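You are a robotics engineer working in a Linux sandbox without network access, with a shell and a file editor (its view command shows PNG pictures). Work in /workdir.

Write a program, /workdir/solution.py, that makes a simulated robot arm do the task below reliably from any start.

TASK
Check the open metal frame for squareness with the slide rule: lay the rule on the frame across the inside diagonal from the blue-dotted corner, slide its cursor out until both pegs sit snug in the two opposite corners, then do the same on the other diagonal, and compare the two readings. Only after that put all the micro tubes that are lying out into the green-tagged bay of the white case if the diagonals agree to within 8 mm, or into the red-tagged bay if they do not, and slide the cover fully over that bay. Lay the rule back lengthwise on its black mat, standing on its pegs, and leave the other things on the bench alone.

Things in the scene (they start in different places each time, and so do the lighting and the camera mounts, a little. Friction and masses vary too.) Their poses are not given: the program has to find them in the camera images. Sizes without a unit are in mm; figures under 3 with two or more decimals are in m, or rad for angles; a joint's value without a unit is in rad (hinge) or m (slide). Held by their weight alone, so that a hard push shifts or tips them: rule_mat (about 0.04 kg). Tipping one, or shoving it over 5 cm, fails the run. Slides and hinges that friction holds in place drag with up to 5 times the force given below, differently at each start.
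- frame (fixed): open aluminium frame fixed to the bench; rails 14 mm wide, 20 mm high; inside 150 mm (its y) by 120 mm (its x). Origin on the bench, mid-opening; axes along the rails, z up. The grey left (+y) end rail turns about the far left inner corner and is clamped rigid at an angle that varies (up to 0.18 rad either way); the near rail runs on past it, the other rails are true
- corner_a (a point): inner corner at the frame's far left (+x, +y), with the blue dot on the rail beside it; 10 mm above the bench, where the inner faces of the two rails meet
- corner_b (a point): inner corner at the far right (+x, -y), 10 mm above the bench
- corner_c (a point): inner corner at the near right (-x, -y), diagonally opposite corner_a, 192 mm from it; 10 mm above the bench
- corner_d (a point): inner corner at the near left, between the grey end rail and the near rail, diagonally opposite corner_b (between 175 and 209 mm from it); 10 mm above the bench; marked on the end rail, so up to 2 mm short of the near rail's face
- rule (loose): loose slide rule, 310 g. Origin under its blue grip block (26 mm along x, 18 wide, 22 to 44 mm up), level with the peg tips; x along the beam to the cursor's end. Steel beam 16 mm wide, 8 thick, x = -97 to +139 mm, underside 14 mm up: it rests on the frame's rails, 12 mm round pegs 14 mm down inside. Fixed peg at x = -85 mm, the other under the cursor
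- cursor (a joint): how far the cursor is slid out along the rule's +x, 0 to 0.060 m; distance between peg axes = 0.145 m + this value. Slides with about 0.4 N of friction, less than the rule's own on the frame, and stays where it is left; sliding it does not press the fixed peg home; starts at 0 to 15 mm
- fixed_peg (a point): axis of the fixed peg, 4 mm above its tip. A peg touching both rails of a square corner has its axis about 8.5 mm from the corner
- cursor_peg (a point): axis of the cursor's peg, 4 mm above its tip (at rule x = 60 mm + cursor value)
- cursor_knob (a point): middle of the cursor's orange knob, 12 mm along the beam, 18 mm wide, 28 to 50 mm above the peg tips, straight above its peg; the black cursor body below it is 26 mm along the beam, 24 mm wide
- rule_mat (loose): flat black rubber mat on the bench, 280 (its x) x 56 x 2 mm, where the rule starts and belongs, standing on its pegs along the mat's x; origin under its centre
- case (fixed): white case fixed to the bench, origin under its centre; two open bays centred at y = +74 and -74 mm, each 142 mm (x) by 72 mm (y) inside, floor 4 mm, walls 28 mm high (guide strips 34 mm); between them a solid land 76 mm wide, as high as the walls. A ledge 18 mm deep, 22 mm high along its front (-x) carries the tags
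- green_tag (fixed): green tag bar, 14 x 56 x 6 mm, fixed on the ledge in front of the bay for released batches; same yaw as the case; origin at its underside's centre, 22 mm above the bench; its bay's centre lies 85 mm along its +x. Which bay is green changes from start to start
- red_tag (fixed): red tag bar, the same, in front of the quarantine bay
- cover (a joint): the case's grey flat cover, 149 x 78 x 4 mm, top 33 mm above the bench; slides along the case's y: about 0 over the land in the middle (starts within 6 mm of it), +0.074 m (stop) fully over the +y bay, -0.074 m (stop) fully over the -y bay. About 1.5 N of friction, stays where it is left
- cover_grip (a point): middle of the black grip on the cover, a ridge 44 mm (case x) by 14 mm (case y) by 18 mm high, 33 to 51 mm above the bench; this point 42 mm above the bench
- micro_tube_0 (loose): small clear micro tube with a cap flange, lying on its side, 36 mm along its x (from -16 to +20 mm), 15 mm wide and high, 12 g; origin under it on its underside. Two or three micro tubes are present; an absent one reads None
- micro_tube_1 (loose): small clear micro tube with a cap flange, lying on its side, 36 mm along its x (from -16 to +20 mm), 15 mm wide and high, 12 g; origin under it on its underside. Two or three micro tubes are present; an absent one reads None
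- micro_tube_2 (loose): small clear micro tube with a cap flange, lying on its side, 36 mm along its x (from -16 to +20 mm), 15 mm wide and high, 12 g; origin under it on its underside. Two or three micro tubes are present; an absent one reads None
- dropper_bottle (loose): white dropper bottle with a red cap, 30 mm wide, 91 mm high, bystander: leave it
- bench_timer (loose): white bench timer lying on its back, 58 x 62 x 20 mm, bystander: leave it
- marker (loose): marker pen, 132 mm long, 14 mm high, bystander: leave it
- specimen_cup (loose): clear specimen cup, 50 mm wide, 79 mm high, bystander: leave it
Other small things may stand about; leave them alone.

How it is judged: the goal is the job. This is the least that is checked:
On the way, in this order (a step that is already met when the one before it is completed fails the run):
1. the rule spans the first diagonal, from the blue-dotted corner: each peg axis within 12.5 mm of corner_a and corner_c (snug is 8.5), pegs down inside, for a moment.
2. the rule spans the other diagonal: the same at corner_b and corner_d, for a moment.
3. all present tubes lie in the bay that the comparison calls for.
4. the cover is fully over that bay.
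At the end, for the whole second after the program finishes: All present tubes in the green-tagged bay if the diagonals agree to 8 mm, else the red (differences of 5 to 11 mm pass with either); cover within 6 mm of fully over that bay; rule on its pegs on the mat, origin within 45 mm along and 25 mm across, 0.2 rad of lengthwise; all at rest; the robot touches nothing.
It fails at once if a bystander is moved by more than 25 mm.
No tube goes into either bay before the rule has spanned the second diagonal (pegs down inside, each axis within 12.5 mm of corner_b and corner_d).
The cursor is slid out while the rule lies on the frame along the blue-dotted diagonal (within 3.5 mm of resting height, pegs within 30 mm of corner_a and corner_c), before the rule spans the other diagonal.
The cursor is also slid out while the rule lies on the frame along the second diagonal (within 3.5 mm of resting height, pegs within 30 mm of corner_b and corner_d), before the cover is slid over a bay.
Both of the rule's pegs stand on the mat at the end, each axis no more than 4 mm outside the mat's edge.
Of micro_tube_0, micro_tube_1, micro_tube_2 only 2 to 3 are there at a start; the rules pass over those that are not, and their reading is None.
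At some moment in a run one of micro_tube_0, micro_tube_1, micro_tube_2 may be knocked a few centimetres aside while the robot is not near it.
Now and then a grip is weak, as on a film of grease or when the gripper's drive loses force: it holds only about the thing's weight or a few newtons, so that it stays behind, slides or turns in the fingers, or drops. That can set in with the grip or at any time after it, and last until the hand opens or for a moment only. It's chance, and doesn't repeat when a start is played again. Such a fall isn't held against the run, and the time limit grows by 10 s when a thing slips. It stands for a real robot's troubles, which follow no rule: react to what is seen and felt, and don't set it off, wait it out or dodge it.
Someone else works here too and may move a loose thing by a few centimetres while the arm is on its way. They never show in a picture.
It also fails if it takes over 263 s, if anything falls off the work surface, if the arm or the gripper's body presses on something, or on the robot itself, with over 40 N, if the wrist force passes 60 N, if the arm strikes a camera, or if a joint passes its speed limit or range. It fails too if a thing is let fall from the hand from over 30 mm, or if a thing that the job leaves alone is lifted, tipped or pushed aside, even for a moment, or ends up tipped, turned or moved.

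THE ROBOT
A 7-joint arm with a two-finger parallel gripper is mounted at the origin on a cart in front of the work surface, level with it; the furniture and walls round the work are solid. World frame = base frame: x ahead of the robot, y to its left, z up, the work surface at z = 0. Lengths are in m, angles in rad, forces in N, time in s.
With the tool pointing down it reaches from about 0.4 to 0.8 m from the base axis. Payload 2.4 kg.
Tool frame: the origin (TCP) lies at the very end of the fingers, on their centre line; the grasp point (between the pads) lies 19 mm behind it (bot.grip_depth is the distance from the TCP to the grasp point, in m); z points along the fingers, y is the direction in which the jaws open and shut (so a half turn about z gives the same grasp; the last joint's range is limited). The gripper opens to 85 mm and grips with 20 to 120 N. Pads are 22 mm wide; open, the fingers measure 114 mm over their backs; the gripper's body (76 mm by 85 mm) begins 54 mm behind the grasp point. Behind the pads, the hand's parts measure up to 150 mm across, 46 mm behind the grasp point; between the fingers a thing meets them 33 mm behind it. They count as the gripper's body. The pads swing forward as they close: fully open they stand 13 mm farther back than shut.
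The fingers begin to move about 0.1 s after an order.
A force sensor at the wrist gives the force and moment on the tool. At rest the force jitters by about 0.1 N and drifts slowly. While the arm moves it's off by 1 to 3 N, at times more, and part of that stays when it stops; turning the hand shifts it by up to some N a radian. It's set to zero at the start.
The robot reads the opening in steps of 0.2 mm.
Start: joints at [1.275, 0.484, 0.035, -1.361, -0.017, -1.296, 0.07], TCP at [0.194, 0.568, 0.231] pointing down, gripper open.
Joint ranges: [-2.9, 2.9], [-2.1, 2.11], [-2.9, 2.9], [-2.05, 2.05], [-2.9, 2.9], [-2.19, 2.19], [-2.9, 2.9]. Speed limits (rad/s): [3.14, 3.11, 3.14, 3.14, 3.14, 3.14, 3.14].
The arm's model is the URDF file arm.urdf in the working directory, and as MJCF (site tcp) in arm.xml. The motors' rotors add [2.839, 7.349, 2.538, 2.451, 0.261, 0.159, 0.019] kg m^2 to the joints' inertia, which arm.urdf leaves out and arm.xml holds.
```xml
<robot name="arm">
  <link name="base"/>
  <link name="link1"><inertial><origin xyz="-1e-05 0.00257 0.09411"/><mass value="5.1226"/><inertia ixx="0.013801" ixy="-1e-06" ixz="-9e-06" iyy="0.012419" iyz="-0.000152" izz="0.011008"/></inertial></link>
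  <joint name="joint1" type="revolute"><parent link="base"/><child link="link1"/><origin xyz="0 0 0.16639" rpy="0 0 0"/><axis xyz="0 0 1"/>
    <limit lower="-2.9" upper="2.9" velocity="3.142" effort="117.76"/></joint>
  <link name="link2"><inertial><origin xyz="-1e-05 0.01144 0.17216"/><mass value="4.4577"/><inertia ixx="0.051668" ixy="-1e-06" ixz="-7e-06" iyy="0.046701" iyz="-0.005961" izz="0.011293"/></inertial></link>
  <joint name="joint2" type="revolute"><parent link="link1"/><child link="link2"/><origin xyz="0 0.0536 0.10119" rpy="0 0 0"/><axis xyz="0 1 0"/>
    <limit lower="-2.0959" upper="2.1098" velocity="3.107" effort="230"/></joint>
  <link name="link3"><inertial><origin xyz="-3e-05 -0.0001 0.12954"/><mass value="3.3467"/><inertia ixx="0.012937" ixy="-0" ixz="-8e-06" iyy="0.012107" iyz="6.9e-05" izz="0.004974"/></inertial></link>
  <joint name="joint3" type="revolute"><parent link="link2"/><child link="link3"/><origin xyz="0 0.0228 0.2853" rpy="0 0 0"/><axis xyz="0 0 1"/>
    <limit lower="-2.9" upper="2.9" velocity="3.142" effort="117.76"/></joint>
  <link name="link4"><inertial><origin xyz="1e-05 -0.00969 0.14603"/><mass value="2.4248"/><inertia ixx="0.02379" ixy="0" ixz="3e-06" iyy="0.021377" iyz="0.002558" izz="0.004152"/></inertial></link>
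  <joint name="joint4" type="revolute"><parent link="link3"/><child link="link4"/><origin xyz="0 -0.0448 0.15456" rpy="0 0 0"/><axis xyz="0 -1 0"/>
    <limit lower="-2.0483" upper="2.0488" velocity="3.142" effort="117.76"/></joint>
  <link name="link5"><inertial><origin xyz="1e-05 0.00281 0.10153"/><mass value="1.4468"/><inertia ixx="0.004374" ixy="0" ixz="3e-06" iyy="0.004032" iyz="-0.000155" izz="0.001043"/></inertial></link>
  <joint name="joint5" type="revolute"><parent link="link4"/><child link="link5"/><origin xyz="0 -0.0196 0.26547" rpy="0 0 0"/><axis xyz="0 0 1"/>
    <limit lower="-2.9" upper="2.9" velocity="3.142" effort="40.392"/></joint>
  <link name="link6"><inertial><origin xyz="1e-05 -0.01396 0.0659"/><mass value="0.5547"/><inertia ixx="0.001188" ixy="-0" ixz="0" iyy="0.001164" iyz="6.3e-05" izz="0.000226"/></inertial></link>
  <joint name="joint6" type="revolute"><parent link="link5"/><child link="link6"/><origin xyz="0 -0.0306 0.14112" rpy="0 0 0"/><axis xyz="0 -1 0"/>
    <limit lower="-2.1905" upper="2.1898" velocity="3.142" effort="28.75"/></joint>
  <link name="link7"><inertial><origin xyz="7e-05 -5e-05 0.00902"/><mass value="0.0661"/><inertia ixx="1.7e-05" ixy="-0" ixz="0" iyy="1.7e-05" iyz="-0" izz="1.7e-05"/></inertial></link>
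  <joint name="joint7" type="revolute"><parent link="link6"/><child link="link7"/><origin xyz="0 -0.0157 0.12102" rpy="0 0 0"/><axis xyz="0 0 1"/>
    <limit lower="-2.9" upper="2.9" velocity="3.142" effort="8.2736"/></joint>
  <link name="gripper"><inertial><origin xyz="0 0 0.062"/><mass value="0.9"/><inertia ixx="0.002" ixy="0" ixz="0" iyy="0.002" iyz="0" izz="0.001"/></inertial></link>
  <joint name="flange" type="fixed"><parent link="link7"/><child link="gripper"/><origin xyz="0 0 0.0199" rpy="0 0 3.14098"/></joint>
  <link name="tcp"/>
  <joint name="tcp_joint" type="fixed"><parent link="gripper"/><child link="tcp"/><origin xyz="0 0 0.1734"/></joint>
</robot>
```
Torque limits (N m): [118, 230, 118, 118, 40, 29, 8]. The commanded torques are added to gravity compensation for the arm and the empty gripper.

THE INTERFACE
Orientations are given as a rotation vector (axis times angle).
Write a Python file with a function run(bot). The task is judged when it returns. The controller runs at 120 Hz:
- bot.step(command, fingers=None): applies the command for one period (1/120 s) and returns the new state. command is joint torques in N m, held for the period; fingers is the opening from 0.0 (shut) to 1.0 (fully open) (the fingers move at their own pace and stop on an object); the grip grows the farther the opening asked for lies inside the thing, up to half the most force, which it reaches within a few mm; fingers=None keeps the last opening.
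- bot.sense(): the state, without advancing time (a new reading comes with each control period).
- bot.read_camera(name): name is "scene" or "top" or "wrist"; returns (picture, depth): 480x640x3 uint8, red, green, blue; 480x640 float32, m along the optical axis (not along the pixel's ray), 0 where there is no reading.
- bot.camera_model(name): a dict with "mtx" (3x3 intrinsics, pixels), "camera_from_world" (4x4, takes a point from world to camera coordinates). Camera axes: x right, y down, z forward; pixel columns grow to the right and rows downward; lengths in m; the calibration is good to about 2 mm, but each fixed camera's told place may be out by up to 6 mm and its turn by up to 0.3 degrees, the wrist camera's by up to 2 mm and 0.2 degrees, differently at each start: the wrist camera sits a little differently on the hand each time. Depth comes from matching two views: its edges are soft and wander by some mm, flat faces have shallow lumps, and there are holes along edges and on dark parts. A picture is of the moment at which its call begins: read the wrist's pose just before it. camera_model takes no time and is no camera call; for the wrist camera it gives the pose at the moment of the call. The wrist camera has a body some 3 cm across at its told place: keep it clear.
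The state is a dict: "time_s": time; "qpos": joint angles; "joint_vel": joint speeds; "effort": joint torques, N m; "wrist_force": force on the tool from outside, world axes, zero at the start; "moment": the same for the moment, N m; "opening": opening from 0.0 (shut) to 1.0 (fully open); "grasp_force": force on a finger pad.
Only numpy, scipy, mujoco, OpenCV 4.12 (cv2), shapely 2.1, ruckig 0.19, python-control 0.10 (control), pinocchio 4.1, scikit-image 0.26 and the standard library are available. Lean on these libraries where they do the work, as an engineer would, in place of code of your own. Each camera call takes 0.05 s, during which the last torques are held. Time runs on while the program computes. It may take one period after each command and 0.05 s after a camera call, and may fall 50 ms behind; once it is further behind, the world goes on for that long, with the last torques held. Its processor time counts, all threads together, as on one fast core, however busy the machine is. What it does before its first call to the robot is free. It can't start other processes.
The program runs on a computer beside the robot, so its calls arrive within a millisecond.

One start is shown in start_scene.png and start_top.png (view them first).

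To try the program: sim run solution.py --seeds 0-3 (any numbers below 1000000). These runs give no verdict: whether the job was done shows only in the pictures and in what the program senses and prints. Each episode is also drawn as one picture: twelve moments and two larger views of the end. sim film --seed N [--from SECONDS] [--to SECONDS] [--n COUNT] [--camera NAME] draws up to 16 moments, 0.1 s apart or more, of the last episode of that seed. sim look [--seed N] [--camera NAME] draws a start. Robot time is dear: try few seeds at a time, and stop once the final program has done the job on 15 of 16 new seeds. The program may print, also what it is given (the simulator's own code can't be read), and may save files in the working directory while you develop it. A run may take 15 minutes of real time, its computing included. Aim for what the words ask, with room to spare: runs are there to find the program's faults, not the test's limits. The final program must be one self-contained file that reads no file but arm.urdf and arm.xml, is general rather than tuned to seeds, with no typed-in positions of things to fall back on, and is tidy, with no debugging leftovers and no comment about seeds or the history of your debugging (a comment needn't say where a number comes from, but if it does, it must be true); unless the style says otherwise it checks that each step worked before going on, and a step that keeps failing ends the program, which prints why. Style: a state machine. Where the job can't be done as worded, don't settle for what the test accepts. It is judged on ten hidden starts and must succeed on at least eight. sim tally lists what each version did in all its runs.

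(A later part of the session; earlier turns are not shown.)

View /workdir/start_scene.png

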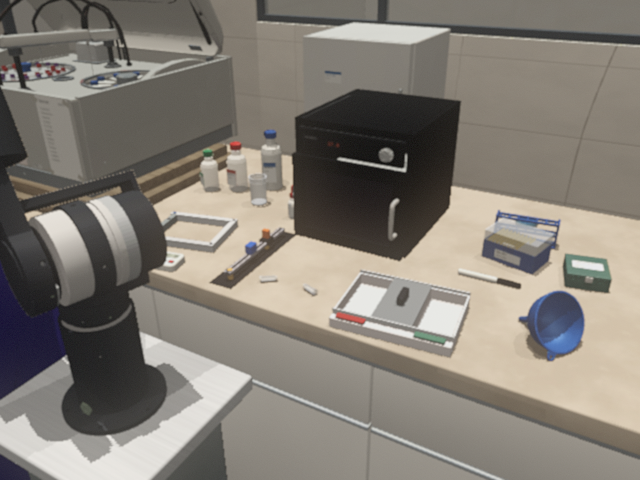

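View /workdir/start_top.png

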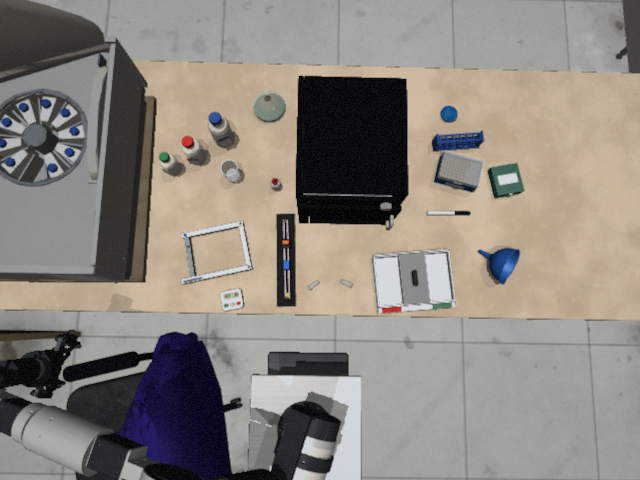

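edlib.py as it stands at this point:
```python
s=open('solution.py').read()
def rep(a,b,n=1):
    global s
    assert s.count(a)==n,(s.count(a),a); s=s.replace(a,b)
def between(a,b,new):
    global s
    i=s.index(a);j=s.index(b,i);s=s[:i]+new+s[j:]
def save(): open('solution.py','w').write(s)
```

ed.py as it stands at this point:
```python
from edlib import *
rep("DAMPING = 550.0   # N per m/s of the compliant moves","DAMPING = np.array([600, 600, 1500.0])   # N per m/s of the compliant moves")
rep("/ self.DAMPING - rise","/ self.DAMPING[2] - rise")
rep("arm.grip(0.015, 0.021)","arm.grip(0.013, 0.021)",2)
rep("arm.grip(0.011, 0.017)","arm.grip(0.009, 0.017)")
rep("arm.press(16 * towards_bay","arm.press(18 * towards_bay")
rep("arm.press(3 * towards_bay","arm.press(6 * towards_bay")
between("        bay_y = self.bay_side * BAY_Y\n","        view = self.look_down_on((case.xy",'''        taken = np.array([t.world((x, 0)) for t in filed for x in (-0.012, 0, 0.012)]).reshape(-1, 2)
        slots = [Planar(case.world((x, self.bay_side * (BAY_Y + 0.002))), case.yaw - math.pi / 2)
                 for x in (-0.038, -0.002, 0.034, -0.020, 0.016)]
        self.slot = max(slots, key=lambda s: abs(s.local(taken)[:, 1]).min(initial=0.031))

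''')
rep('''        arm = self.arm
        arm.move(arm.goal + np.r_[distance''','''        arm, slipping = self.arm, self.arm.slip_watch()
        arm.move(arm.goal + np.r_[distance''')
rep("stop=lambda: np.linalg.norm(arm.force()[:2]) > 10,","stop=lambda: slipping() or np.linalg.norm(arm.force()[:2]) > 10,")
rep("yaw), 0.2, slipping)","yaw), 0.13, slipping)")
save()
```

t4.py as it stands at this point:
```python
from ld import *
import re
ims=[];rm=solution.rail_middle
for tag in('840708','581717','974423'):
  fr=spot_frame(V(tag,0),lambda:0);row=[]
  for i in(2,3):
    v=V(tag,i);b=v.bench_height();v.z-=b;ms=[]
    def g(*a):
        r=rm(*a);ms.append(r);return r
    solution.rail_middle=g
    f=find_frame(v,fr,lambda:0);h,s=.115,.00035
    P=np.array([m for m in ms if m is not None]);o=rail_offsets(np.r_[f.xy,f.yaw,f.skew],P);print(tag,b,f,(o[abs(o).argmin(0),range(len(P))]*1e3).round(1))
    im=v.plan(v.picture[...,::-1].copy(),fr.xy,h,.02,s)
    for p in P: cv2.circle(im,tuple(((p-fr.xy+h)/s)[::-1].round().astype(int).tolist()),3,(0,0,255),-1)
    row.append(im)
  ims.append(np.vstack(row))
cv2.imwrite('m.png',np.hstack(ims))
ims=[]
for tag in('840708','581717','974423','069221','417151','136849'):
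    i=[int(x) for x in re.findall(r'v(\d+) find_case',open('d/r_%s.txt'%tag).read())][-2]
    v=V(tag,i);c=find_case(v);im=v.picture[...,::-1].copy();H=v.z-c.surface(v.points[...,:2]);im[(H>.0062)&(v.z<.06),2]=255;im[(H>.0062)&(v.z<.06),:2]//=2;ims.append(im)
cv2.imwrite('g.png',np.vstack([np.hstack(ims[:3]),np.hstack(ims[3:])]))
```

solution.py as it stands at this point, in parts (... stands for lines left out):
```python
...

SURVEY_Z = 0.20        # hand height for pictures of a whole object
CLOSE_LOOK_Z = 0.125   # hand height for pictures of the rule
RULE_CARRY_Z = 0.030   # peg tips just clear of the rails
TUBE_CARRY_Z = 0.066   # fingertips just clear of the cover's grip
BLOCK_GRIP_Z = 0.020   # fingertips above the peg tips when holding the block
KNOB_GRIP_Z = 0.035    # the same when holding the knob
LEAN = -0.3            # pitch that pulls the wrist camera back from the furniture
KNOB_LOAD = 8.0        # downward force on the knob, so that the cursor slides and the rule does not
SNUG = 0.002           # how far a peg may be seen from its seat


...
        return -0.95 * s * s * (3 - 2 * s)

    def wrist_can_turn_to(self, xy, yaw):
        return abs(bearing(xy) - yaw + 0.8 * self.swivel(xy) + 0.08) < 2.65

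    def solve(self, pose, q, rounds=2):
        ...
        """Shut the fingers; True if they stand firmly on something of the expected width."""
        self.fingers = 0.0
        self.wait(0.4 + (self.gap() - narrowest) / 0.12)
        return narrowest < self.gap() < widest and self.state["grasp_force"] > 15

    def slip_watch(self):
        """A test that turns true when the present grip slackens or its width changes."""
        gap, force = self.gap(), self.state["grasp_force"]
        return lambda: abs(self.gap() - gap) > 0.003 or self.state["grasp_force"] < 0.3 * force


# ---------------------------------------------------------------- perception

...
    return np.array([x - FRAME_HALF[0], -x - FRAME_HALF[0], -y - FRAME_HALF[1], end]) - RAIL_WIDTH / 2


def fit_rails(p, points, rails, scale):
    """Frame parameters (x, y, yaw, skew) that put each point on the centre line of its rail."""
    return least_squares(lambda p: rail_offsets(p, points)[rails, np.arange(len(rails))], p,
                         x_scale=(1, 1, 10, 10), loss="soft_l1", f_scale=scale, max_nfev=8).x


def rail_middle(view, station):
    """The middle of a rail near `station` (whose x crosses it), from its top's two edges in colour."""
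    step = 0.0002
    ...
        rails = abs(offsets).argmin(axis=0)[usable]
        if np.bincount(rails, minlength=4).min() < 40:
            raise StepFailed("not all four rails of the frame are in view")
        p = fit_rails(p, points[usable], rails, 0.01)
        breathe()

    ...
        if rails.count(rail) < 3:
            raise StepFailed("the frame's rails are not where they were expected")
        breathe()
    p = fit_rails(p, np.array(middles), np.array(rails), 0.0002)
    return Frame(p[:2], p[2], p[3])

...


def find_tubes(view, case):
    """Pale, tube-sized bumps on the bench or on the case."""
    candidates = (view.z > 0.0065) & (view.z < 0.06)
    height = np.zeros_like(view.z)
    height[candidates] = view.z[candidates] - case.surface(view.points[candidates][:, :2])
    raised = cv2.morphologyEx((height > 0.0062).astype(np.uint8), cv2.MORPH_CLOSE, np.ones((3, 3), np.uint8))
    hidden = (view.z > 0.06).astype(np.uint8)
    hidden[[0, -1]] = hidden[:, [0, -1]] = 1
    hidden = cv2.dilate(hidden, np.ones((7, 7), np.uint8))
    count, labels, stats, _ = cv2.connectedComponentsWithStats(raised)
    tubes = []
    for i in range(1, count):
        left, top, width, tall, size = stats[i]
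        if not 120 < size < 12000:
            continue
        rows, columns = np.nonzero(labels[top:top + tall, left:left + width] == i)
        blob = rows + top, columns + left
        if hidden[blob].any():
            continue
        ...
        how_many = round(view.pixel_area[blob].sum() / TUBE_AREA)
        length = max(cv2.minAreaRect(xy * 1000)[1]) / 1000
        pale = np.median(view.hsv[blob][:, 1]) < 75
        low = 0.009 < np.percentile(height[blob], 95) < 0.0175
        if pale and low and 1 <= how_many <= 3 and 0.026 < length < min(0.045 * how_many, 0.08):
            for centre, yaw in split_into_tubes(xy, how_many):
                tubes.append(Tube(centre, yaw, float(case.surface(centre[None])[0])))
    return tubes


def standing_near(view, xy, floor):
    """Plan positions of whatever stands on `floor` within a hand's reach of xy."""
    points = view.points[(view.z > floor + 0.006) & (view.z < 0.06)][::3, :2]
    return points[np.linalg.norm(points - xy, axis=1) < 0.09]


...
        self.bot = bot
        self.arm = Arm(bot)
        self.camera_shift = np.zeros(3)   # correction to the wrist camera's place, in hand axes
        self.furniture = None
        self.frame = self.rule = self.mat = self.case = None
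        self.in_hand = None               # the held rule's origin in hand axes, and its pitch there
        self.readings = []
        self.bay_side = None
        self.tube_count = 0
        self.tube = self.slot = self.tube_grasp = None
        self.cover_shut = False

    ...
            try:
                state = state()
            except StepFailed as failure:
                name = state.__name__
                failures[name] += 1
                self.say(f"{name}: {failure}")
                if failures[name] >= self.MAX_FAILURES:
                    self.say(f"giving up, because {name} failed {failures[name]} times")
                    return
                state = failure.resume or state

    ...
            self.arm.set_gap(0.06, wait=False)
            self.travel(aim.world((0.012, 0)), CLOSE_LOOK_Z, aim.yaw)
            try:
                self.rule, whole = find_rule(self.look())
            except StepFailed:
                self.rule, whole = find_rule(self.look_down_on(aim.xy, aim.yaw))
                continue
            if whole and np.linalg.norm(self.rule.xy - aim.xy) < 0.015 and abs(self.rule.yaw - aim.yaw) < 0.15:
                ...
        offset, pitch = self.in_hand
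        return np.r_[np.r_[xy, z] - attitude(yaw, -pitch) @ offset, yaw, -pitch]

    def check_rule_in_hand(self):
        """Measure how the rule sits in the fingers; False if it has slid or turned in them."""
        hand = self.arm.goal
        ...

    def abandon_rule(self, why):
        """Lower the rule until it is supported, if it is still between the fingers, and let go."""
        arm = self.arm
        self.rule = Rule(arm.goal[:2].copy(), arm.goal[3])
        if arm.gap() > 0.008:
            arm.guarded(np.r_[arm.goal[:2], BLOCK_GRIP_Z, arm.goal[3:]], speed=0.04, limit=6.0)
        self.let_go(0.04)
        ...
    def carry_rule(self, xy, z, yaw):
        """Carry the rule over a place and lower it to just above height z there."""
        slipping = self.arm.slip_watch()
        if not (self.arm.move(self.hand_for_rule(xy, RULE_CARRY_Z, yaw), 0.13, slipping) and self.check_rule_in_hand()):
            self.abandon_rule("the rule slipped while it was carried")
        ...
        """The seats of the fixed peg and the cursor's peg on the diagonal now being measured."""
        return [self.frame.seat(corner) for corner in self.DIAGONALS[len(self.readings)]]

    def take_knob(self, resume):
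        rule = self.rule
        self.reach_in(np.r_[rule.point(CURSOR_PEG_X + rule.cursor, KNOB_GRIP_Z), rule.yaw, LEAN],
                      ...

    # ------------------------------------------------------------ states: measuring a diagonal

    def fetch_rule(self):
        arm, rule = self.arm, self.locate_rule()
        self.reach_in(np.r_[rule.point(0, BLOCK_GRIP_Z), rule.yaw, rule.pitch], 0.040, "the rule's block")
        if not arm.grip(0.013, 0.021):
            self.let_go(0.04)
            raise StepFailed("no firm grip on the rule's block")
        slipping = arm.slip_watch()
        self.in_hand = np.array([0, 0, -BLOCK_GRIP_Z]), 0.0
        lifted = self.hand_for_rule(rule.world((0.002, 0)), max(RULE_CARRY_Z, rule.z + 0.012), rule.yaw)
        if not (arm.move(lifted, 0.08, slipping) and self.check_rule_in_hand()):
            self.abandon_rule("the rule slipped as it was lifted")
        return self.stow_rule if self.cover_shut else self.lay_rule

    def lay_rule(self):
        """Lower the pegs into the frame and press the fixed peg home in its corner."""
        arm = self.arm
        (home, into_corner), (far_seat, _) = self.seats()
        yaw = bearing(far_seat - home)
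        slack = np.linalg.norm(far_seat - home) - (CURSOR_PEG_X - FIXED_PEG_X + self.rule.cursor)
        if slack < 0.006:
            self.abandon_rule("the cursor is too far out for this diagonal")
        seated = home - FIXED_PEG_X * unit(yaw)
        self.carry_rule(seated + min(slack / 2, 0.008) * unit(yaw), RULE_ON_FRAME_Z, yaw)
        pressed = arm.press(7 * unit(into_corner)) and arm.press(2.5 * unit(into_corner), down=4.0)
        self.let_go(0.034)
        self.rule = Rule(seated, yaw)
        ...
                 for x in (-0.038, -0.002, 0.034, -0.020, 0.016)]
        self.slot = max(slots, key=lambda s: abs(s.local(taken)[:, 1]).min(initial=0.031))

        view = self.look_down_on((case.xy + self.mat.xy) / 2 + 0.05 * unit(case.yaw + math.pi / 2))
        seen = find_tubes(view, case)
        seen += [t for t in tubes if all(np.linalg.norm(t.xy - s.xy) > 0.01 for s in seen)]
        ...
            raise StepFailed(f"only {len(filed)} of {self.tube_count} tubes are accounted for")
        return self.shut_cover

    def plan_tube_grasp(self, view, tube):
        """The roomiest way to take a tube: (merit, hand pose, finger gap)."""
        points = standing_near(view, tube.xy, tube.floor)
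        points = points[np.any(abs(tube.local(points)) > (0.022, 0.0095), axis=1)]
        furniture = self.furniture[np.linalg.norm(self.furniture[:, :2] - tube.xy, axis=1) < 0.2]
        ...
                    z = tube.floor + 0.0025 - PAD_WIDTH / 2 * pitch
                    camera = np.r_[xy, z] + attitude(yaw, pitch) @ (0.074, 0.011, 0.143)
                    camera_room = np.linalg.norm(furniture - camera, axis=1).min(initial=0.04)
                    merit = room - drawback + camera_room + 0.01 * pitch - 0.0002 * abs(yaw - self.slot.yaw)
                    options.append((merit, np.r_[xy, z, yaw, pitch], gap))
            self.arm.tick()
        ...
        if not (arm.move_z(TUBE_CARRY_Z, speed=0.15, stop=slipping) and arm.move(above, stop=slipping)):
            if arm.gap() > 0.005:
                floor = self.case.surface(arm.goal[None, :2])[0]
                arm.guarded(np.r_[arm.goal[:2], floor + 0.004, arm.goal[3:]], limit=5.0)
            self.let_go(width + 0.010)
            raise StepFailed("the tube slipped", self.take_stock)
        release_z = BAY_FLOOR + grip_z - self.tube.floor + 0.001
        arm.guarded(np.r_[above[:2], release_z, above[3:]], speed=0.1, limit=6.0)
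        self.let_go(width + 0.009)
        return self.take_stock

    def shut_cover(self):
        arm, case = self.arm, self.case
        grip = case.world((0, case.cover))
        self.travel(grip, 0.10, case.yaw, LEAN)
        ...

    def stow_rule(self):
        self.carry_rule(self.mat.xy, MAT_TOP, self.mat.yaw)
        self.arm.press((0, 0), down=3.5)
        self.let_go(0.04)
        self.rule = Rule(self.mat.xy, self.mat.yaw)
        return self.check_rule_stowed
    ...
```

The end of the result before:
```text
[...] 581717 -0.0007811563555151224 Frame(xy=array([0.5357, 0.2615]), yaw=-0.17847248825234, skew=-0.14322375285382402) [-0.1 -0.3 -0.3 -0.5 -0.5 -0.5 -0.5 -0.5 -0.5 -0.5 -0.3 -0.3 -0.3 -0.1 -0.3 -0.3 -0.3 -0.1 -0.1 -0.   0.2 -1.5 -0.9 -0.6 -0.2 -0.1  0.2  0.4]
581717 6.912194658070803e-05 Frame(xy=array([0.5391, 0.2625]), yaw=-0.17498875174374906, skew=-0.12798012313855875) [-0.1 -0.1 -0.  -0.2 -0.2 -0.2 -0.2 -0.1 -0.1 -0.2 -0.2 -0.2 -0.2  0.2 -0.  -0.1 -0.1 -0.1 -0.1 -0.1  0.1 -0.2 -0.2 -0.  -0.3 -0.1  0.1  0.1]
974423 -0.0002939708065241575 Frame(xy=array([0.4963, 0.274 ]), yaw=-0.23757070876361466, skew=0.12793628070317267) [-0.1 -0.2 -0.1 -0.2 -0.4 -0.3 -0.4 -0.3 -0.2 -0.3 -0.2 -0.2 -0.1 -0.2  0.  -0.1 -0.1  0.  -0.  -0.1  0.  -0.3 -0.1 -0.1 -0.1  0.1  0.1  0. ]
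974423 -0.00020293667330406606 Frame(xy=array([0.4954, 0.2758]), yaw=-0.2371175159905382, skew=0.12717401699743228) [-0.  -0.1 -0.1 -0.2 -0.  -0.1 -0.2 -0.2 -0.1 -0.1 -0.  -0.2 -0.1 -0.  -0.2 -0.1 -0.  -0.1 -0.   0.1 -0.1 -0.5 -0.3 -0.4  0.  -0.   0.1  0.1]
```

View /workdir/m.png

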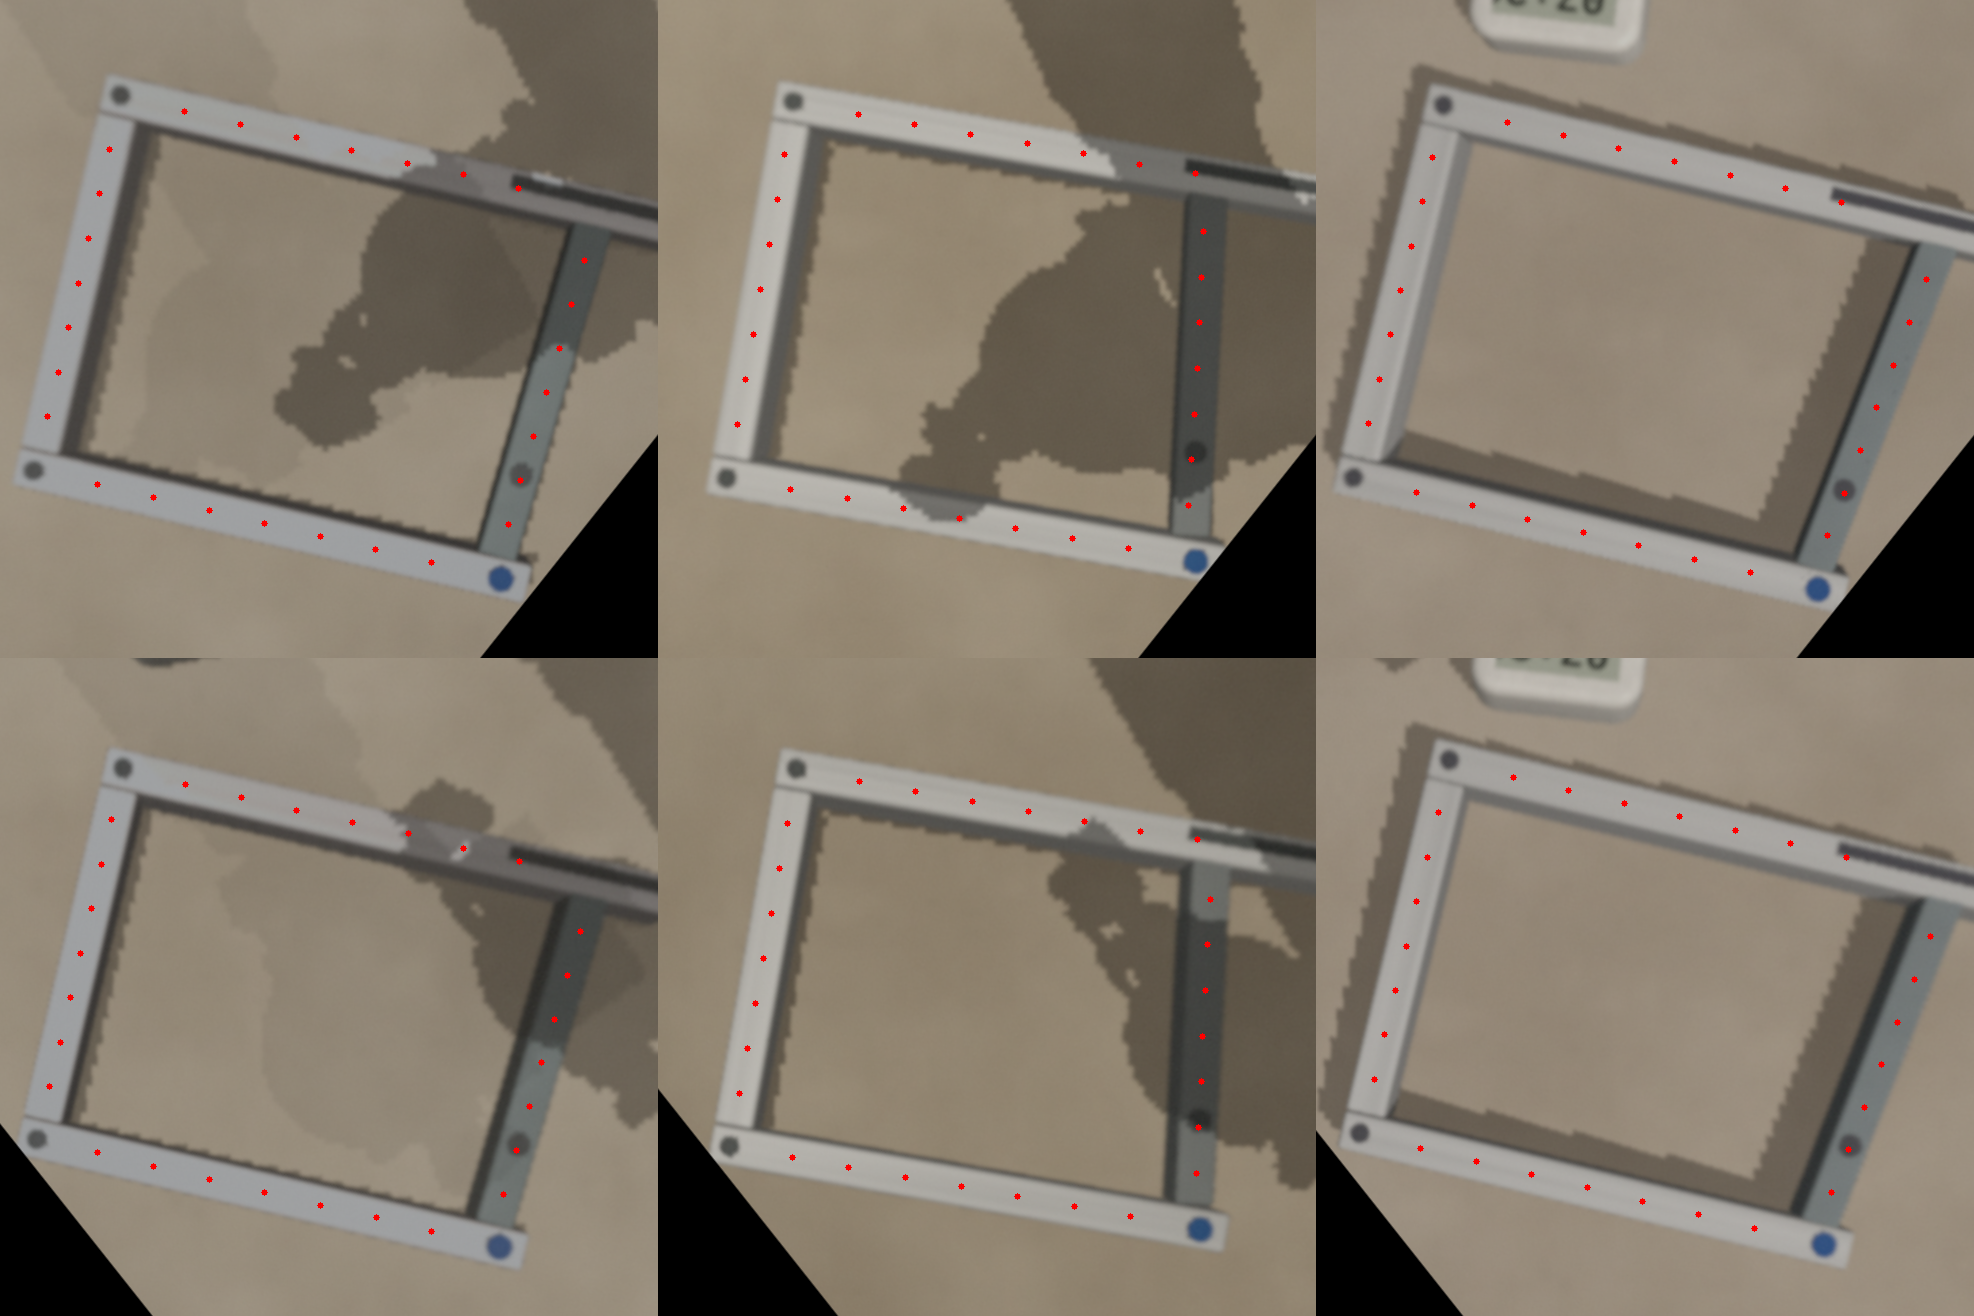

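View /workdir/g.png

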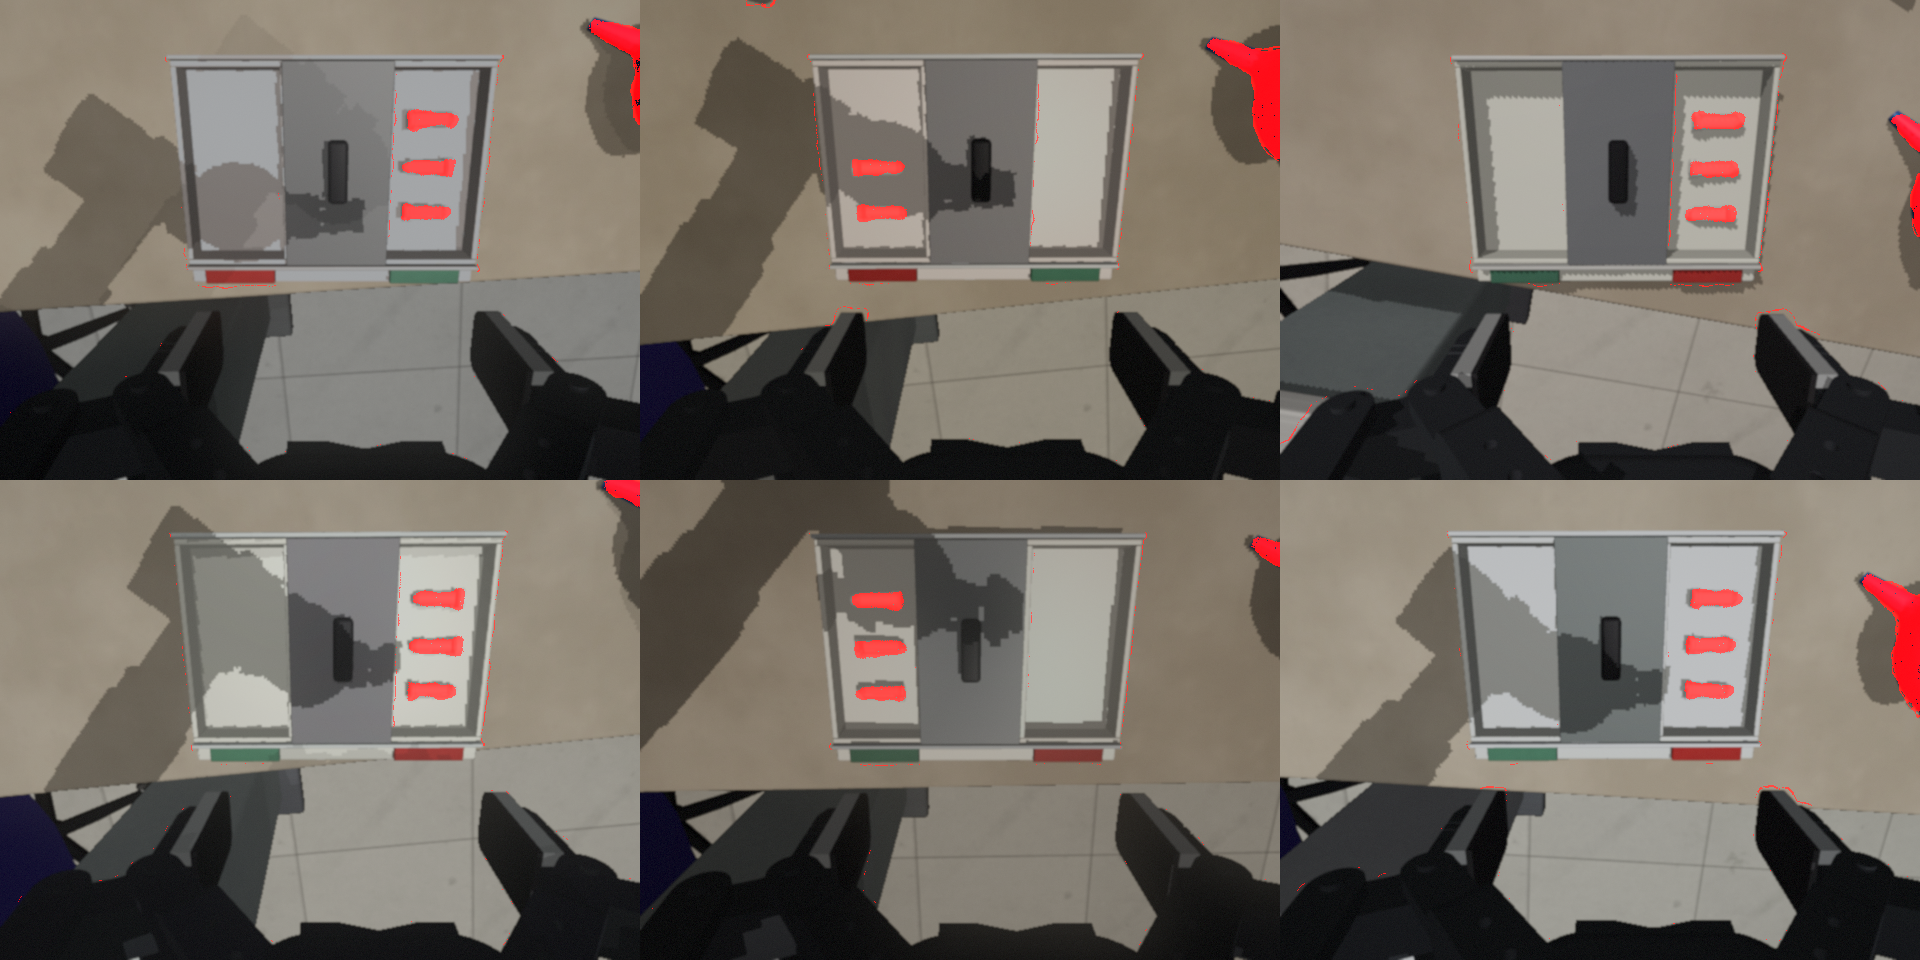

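```bash
cd /workdir; cat > ed.py <<'E'
from edlib import *
between("def fit_rails","def rail_middle",'''def fit_rails(p, points, rails):
    """Frame parameters (x, y, yaw, skew) that put each point on the centre line of its rail.

    A fifth unknown, common to all rails, takes up the camera's small error of scale.
    """
    def misfit(p):
        return rail_offsets(p, points)[rails, np.arange(len(rails))] - p[4]

    return least_squares(misfit, np.r_[p, 0], method="lm", max_nfev=30).x[:4]


''')
rep("fit_rails(p, points[usable], rails, 0.01)","fit_rails(p, points[usable], rails)")
rep("np.array(rails), 0.0002)","np.array(rails))")
rep("RULE_CARRY_Z = 0.030","RULE_CARRY_Z = 0.027")
rep("TUBE_CARRY_Z = 0.066","TUBE_CARRY_Z = 0.062")
rep("BLOCK_GRIP_Z = 0.020","BLOCK_GRIP_Z = 0.013")
rep("+ 0.08) < 2.65","+ 0.08) < 2.45")
rep("0.0002 * abs(yaw - self.slot.yaw)","0.0002 * abs(yaw - self.slot.yaw / 2)")
rep('''    raised = cv2.morphologyEx((height > 0.0062).astype(np.uint8), cv2.MORPH_CLOSE, np.ones((3, 3), np.uint8))
''','''    raised = (height > 0.0062).astype(np.uint8)
    for operation in (cv2.MORPH_CLOSE, cv2.MORPH_OPEN):
        raised = cv2.morphologyEx(raised, operation, np.ones((3, 3), np.uint8))
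''')
rep('''        low = 0.009 < np.percentile(height[blob], 95) < 0.0175
        if pale and low and 1 <= how_many <= 3 and 0.026 < length < min(0.045 * how_many, 0.08):
''','''        top = np.percentile(height[blob], 95)
        lying = 0.009 < top < 0.0195 and length > 0.024 and how_many >= 1
        leaning = 0.012 < top < 0.04 and length > 0.012 and np.all(abs(case.local(xy.mean(axis=0))) < (0.11, 0.14))
        how_many = max(how_many, 1)
        if pale and (lying or leaning) and how_many <= 3 and length < min(0.045 * how_many, 0.08):
''')
rep("left, top, width, tall, size = stats[i]","left, first, width, tall, size = stats[i]")
rep("labels[top:top + tall, left:left + width] == i)\n        blob = rows + top,","labels[first:first + tall, left:left + width] == i)\n        blob = rows + first,")
rep('''    """Pale, tube-sized bumps on the bench or on the case."""''','''    """Pale, tube-sized bumps lying on the bench or the case, or leaning against the case's walls."""''')
rep('''    def slip_watch(self):
        """A test that turns true when the present grip slackens or its width changes."""
        gap, force = self.gap(), self.state["grasp_force"]
        return lambda: abs(self.gap() - gap) > 0.003 or self.state["grasp_force"] < 0.3 * force
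''','''    def slip_watch(self):
        """A test that turns true when the present grip slackens, changes its width or snags."""
        gap, grip, force = self.gap(), self.state["grasp_force"], self.force()
        return lambda: (abs(self.gap() - gap) > 0.003 or self.state["grasp_force"] < 0.7 * grip
                        or np.linalg.norm(self.force() - force) > 30)
''')
rep('''        return narrowest < self.gap() < widest and self.state["grasp_force"] > 15
''','''        return narrowest < self.gap() < widest and self.state["grasp_force"] > FIRM_GRIP
''')
rep("SNUG = 0.002 ","FIRM_GRIP = 40.0       # pad force below which a grip is not trusted\nSNUG = 0.002 ")
# rule handling
rep('''            try:
                self.rule, whole = find_rule(self.look())
''','''            try:
                self.view = self.look()
                self.rule, whole = find_rule(self.view)
''')
rep("        self.furniture = None\n","        self.furniture = None             # points on everything tall round the work\n        self.view = None                  # the latest close picture of the rule\n")
between("    def check_rule_in_hand","    def seats",'''    def rule_is_held(self):
        """Measure how the rule sits in the fingers; False if the grip is weak or it has slid far."""
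        hand = self.arm.goal
        try:
            rule, _ = find_rule(self.look(), hand[2] + self.in_hand[0][2])
        except StepFailed:
            return False
        offset = (rule.point(0) - hand[:3]) @ attitude(*hand[3:])
        pitch = rule.pitch - hand[4]
        self.in_hand = offset * (1, 0, 1), pitch
        return (self.arm.state["grasp_force"] > FIRM_GRIP and self.arm.gap() > 0.013
                and abs(offset[0]) < 0.008 and offset[2] > -0.03 and abs(pitch) < 0.1)

    def abandon_rule(self, why):
        """Lower the rule until it is supported, if it is still between the fingers, and let go."""
        arm = self.arm
        self.rule = Rule(arm.goal[:2].copy(), arm.goal[3])
        if arm.gap() > 0.008:
            arm.guarded(np.r_[arm.goal[:2], BLOCK_GRIP_Z - 0.002, arm.goal[3:]], speed=0.03, limit=5.0)
        self.let_go(0.034)
        raise StepFailed(why, self.fetch_rule)

    def move_rule(self, xy, z, yaw, speed):
        """Bring the held rule to a place, allowing for small slips on the way."""
        for _ in range(4):
            pose = self.hand_for_rule(xy, z, yaw)
            arrived = self.arm.move(pose, speed, self.arm.slip_watch())
            if self.arm.state["grasp_force"] < FIRM_GRIP or not self.rule_is_held():
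                break
            if arrived and abs(self.hand_for_rule(xy, z, yaw) - pose).max() < 0.0015:
                return
            self.arm.move(self.hand_for_rule(self.arm.goal[:2], z, self.arm.goal[3]), 0.05)
        self.abandon_rule("the rule slipped in the fingers")

    def carry_rule(self, xy, z, yaw):
        """Carry the rule over a place and lower it to just above height z there."""
        self.move_rule(xy, RULE_CARRY_Z, yaw, 0.13)
        if not self.arm.guarded(self.hand_for_rule(xy, z + 0.0015, yaw), speed=0.04, limit=6.0):
            self.abandon_rule("the rule met something on the way down")
        self.arm.tare()

''')
between("    def fetch_rule","    def lay_rule",'''    def fetch_rule(self):
        """Take the rule by its block, as low down as the things beside it allow, and lift it."""
        arm, rule, gap = self.arm, self.locate_rule(), 0.034
        if not self.cover_shut and self.slack() < 0.006:
            raise StepFailed("the cursor is too far out for this diagonal", self.slide_in)
        points = standing_near(self.view, rule.xy, 0.0)
        x, y = abs(rule.local(points[:, :2])).T
        below = points[(x < PAD_WIDTH / 2 + 0.003) & (y > gap / 2 - 0.002) & (y < gap / 2 + FINGER_THICKNESS + 0.003)]
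        obstacle = np.percentile(below[:, 2], 90) if len(below) > 10 else 0.0
        height = max(BLOCK_GRIP_Z, min(obstacle + 0.004 - rule.z, 0.027))
        self.reach_in(np.r_[rule.point(0, height), rule.yaw, rule.pitch], gap, "the rule's block")
        if not arm.grip(0.013, 0.021):
            self.let_go(gap)
            raise StepFailed("no firm grip on the rule's block")
        self.in_hand = np.array([0, 0, -height]), 0.0
        self.move_rule(rule.world((0.002, 0)), max(RULE_CARRY_Z, rule.z + 0.012), rule.yaw, 0.08)
        return self.stow_rule if self.cover_shut else self.lay_rule

''')
between("        slack = np.linalg.norm(far_seat - home)","        seated =","")
rep("min(slack / 2, 0.008)","min(self.slack() / 2, 0.008)")
rep("    def take_knob(self",'''    def slack(self):
        """How much shorter the rule's span is than the diagonal now being measured."""
        (home, _), (far_seat, _) = self.seats()
        return np.linalg.norm(far_seat - home) - (CURSOR_PEG_X - FIXED_PEG_X + self.rule.cursor)

    def take_knob(self''')
rep('''    """Plan positions of whatever stands on `floor` within a hand's reach of xy."""
    points = view.points[(view.z > floor + 0.006) & (view.z < 0.06)][::3, :2]
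    return points[np.linalg.norm(points - xy, axis=1) < 0.09]''','''    """Points on whatever stands on `floor` within a hand's reach of xy."""
    points = view.points[(view.z > floor + 0.006) & (view.z < 0.06)][::3]
    return points[np.linalg.norm(points[:, :2] - xy, axis=1) < 0.07]''')
rep("points = standing_near(view, tube.xy, tube.floor)","points = standing_near(view, tube.xy, tube.floor)[:, :2]")
rep("arm.press(2.5 * unit(into_corner), down=4.0)","arm.press(3 * unit(into_corner), down=5.0)")
rep("self.arm.press((0, 0), down=3.5)\n        self.let_go(0.04)","self.arm.press((0, 0), down=4.5)\n        self.let_go(0.034)")
# stock
between("        view = self.look_down_on((case.xy + self.mat.xy)","    def plan_tube_grasp",'''        between = (case.xy + self.mat.xy) / 2
        lying_out = [t for t in tubes if not case.holds(t.xy, self.bay_side)]
        for offset in ((0.0, 0.05), (-0.035, 0.11)):
            if not lying_out:
                view = self.look_down_on(between + offset)
                lying_out = [t for t in find_tubes(view, case) if not case.holds(t.xy, self.bay_side)]
        self.say(f"{len(filed)} tubes in the bay, {len(lying_out)} seen lying out")
        self.tubes_filed = max(self.tubes_filed, len(filed))
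        self.tube_count = min(max(self.tube_count, len(filed) + len(lying_out), 2), 3)
        if lying_out:
            plans = [(*self.plan_tube_grasp(view, t), t) for t in lying_out]
            _, self.tube_pose, _, self.tube = max(plans, key=lambda plan: plan[0])
            return self.pick_tube
        if self.tubes_filed < self.tube_count:
            raise StepFailed(f"only {self.tubes_filed} of {self.tube_count} tubes are accounted for")
        return self.shut_cover

''')
rep("        self.tube_count = 0\n        self.tube = self.slot = self.tube_grasp = None","        self.tube_count = self.tubes_filed = 0\n        self.tube = self.tube_pose = self.slot = None")
rep("        arm = self.arm\n        pose, gap = self.tube_grasp\n","        \"\"\"Look at the tube again from close by, in case it has moved, and take it.\"\"\"\n        arm, pose = self.arm, self.tube_pose\n")
between("        arm.guarded(np.r_[above[:2], release_z","    def shut_cover",'''        arm.guarded(np.r_[above[:2], release_z, above[3:]], speed=0.1, limit=6.0)
        self.tubes_filed += not slipping() and arm.goal[2] < release_z + 0.004
        self.let_go(width + 0.009)
        return self.take_stock

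''')
rep("arm.goal[3:]], limit=5.0)","arm.goal[3:]], speed=0.04, limit=5.0)")
rep('''                name = state.__name__
                failures[name] += 1
                self.say(f"{name}: {failure}")
                if failures[name] >= self.MAX_FAILURES:
                    self.say(f"giving up, because {name} failed {failures[name]} times")
''','''                step = state.__name__, len(self.readings), self.tubes_filed
                failures[step] += 1
                self.say(f"{step[0]}: {failure}")
                if failures[step] >= self.MAX_FAILURES:
                    self.say(f"giving up, because {step[0]} failed {failures[step]} times")
''')
save()
E
python ed.py; sed -i 's/check_rule_in_hand/rule_is_held/g' dev_tail.py; python t4.py | cut -c1-130
cat > drop_tail.py <<'E'
# dev only: open the jaws a little part-way through each carry, to exercise the recovery
import random as _r
_rn=_r.Random(); _st={'n':{}}
_mv=Arm.move
import sys as _sys
def _m(self,pose,speed=0.3,stop=None,down=None):
    who=_sys._getframe(1).f_code.co_name; d=np.linalg.norm(np.asarray(pose)[:2]-self.goal[:2]); dy=abs(pose[3]-self.goal[3])
    if who in WHO and (d>0.1 or dy>0.8):
        k=_st['n'][who]=_st['n'].get(who,0)+1
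        if k%2==1 and k<6:
            fr=_rn.uniform(.2,.95);g0=self.goal.copy();tot=np.linalg.norm((np.asarray(pose)-g0)*[1,1,1,.1,0]);c={'t':None}
            def st():
                if c['t'] is None and np.linalg.norm((self.goal-g0)*[1,1,1,.1,0])>fr*tot:
                    c['t']=1;self.fingers=(self.gap()+0.003)/JAW_SPAN;print('   DROP',who,round(fr,2),round(self.state['time_s'],1),self.goal.round(3))
                return stop()
            r=_mv(self,pose,speed,st,down)
            if c['t']: self.wait(.15); self.fingers=0.; self.wait(.3); return False
            return r
    return _mv(self,pose,speed,stop,down)
Arm.move=_m
E
rm d/r_*; (cat solution.py dev_tail.py; echo "WHO=('move_rule','file_tube')"; cat drop_tail.py) > drop.py; sim run drop.py --seeds 16-19
```

```text
840708 0.003211463335901499 Frame(xy=array([0.5226, 0.2924]), yaw=-0.2251869234750629, skew=0.062468461031561937) [-0.1 -0.  -0.  
840708 7.766689122945536e-06 Frame(xy=array([0.5269, 0.2923]), yaw=-0.2284386914075342, skew=0.05382157835568634) [-0.5 -0.6 -0.6 
581717 -0.0007811563555151224 Frame(xy=array([0.5356, 0.261 ]), yaw=-0.17661920344086865, skew=-0.1314854057031355) [-0.2 -0.2 -0.
581717 6.912194658070803e-05 Frame(xy=array([0.5391, 0.2623]), yaw=-0.17539749205472285, skew=-0.12392399059230046) [-0.2 -0.2 -0.
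974423 -0.0002939708065241575 Frame(xy=array([0.4962, 0.2737]), yaw=-0.23581870895184864, skew=0.13584480208715322) [-0.3 -0.3 -0.
974423 -0.00020293667330406606 Frame(xy=array([0.4954, 0.2757]), yaw=-0.2365893795858836, skew=0.13048776923787492) [-0.  -0.2 -0.
seed 16: ran (154.35 s, 0.06 s of it while the program computed)
  peaks (forces smoothed over 0.04 s; joint_speed as a share of its limit): {'wrist_N': 20.53, 'joint_speed': 0.63}; upsets: ['micro_tube_0 was moved 20 mm at 7.2 s']
  printed:
       DROP move_rule 0.35 12.4 [0.478 0.144 0.04  0.341 0.   ]
    [ 14.7 s] lay_rule: the rule slipped in the fingers
    [ 36.1 s] diagonal 1: 174.7 mm between the pegs, which are 0.5 and 0.4 mm from their seats
       DROP move_rule 0.87 48.6 [ 0.524  0.257  0.041 -0.709  0.   ]
    [ 50.8 s] lay_rule: the rule slipped in the fingers
    [ 68.6 s] diagonal 2: 164.1 mm between the pegs, which are 0.3 and 0.2 mm from their seats
    [ 75.4 s] the readings differ by 10.6 mm: red bay
    [ 79.5 s] 0 tubes in the bay, 1 seen lying out
       DROP file_tube 0.6 85.6 [ 0.422 -0.291  0.062 -1.253  0.   ]
    [ 87.4 s] file_tube: the tube slipped
    [ 91.1 s] 0 tubes in the bay, 2 seen lying out
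    [104.3 s] 2 tubes in the bay, 1 seen lying out
       DROP file_tube 0.36 109.5 [ 0.443 -0.15   0.062 -0.105  0.   ]
    [111.2 s] file_tube: the tube slipped
    [112.5 s] 2 tubes in the bay, 1 seen lying out
    [125.3 s] 3 tubes in the bay, 0 seen lying out
    [153.0 s] done: the rule stands 1 mm along and 0 mm across the mat's middle
    tag 729915 expected 174.6 164.1 shift [ 0.9 -0.9 -1.3] minq4 -1.90 maxq7 1.80
seed 17: ran (120.47 s, 0.08 s of it while the program computed)
  peaks (forces smoothed over 0.04 s; joint_speed as a share of its limit): {'wrist_N': 22.74, 'joint_speed': 0.61}; upsets: ['micro_tube_2 knocked at 38.8 s']
  printed:
       DROP move_rule 0.35 12.4 [0.491 0.131 0.04  0.284 0.   ]
    [ 14.7 s] lay_rule: the rule slipped in the fingers
    [ 35.3 s] diagonal 1: 175.3 mm between the pegs, which are 0.4 and 0.8 mm from their seats
       DROP move_rule 0.41 47.2 [0.533 0.255 0.04  0.098 0.   ]
    [ 63.4 s] diagonal 2: 171.3 mm between the pegs, which are 0.5 and 0.5 mm from their seats
    [ 70.7 s] the readings differ by 4.0 mm: green bay
    [ 74.7 s] 0 tubes in the bay, 1 seen lying out
       DROP file_tube 0.39 80.6 [ 0.383 -0.226  0.062 -1.369  0.   ]
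    [ 82.2 s] file_tube: the tube slipped
    [ 85.7 s] 0 tubes in the bay, 1 seen lying out
    [ 99.4 s] 1 tubes in the bay, 0 seen lying out
    [ 99.4 s] take_stock: only 1 of 2 tubes are accounted for
    [104.3 s] 1 tubes in the bay, 0 seen lying out
    [104.3 s] take_stock: only 1 of 2 tubes are accounted for
    [109.2 s] 1 tubes in the bay, 0 seen lying out
    [109.2 s] take_stock: only 1 of 2 tubes are accounted for
    [114.2 s] 1 tubes in the bay, 0 seen lying out
    [114.2 s] take_stock: only 1 of 2 tubes are accounted for
    [119.1 s] 1 tubes in the bay, 0 seen lying out
    [119.1 s] take_stock: only 1 of 2 tubes are accounted for
    [119.1 s] giving up, because take_stock failed 5 times
    tag 892242 expected 175.1 171.9 shift [-1.5 -0.4 -0.8] minq4 -1.97 maxq7 1.81
seed 18: ran (155.26 s)
  peaks (forces smoothed over 0.04 s; joint_speed as a share of its limit): {'wrist_N': 24.25, 'joint_speed': 0.67}; upsets: ['micro_tube_0 was moved 35 mm at 8.1 s', 'micro_tube_1 knocked at 12.4 s']
  printed:
       DROP move_rule 0.47 12.7 [0.491 0.168 0.04  0.334 0.   ]
    [ 14.9 s] lay_rule: the rule slipped in the fingers
    [ 36.0 s] diagonal 1: 175.5 mm between the pegs, which are 0.7 and 0.3 mm from their seats
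       DROP move_rule 0.75 48.3 [ 0.512  0.28   0.04  -0.662  0.   ]
    [ 65.1 s] diagonal 2: 172.9 mm between the pegs, which are 1.0 and 0.2 mm from their seats
    [ 72.5 s] the readings differ by 2.6 mm: green bay
    [ 76.5 s] 0 tubes in the bay, 2 seen lying out
       DROP file_tube 0.72 84.4 [ 0.414 -0.299  0.062 -1.789  0.   ]
    [ 87.6 s] file_tube: the tube slipped
    [ 89.5 s] 1 tubes in the bay, 1 seen lying out
    [102.3 s] 2 tubes in the bay, 1 seen lying out
       DROP file_tube 0.22 107.5 [ 0.427 -0.098  0.062 -1.108  0.   ]
    [109.1 s] file_tube: the tube slipped
    [110.6 s] 2 tubes in the bay, 1 seen lying out
    [123.8 s] 3 tubes in the bay, 0 seen lying out
    [154.0 s] done: the rule stands 2 mm along and 0 mm across the mat's middle
    tag 799733 expected 175.1 173.2 shift [0.9 0.  0.5] minq4 -1.90 maxq7 1.97
seed 19: ran (166.98 s)
  peaks (forces smoothed over 0.04 s; joint_speed as a share of its limit): {'wrist_N': 22.42, 'joint_speed': 0.67}; upsets: ['micro_tube_2 knocked at 12.3 s']
  printed:
       DROP move_rule 0.92 13.7 [0.511 0.283 0.041 0.631 0.   ]
    [ 15.9 s] lay_rule: the rule slipped in the fingers
    [ 35.2 s] diagonal 1: 175.0 mm between the pegs, which are 0.3 and 0.4 mm from their seats
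    [ 62.1 s] diagonal 2: 173.8 mm between the pegs, which are 1.2 and 0.4 mm from their seats
    [ 69.6 s] the readings differ by 1.2 mm: green bay
    [ 73.7 s] 0 tubes in the bay, 2 seen lying out
       DROP file_tube 0.38 79.4 [ 0.415 -0.165  0.062 -1.955  0.   ]
    [ 81.0 s] file_tube: the tube slipped
    [ 82.9 s] 1 tubes in the bay, 1 seen lying out
    [ 88.0 s] pick_tube: no firm grip on the tube
    [ 92.2 s] pick_tube: no firm grip on the tube
    [104.0 s] 2 tubes in the bay, 1 seen lying out
       DROP file_tube 0.21 108.8 [ 0.429 -0.065  0.062 -0.32   0.   ]
    [110.4 s] file_tube: the tube slipped
    [114.0 s] 2 tubes in the bay, 1 seen lying out
    [126.0 s] 3 tubes in the bay, 0 seen lying out
       DROP move_rule 0.29 148.3 [ 0.502  0.23   0.04  -0.792  0.   ]
    [150.6 s] stow_rule: the rule slipped in the fingers
    [154.4 s] fetch_rule: no firm grip on the rule's block
    [165.7 s] done: the rule stands 0 mm along and 1 mm across the mat's middle
    tag 957462 expected 175.1 173.4 shift [-0.4 -1.6 -0.8] minq4 -1.97 maxq7 2.00
seed 16 drawn, picture: /workdir/pics/film_29_16.png
seed 17 drawn, picture: /workdir/pics/film_29_17.png
seed 18 drawn, picture: /workdir/pics/film_29_18.png
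seed 19 drawn, picture: /workdir/pics/film_29_19.png
4 run
```

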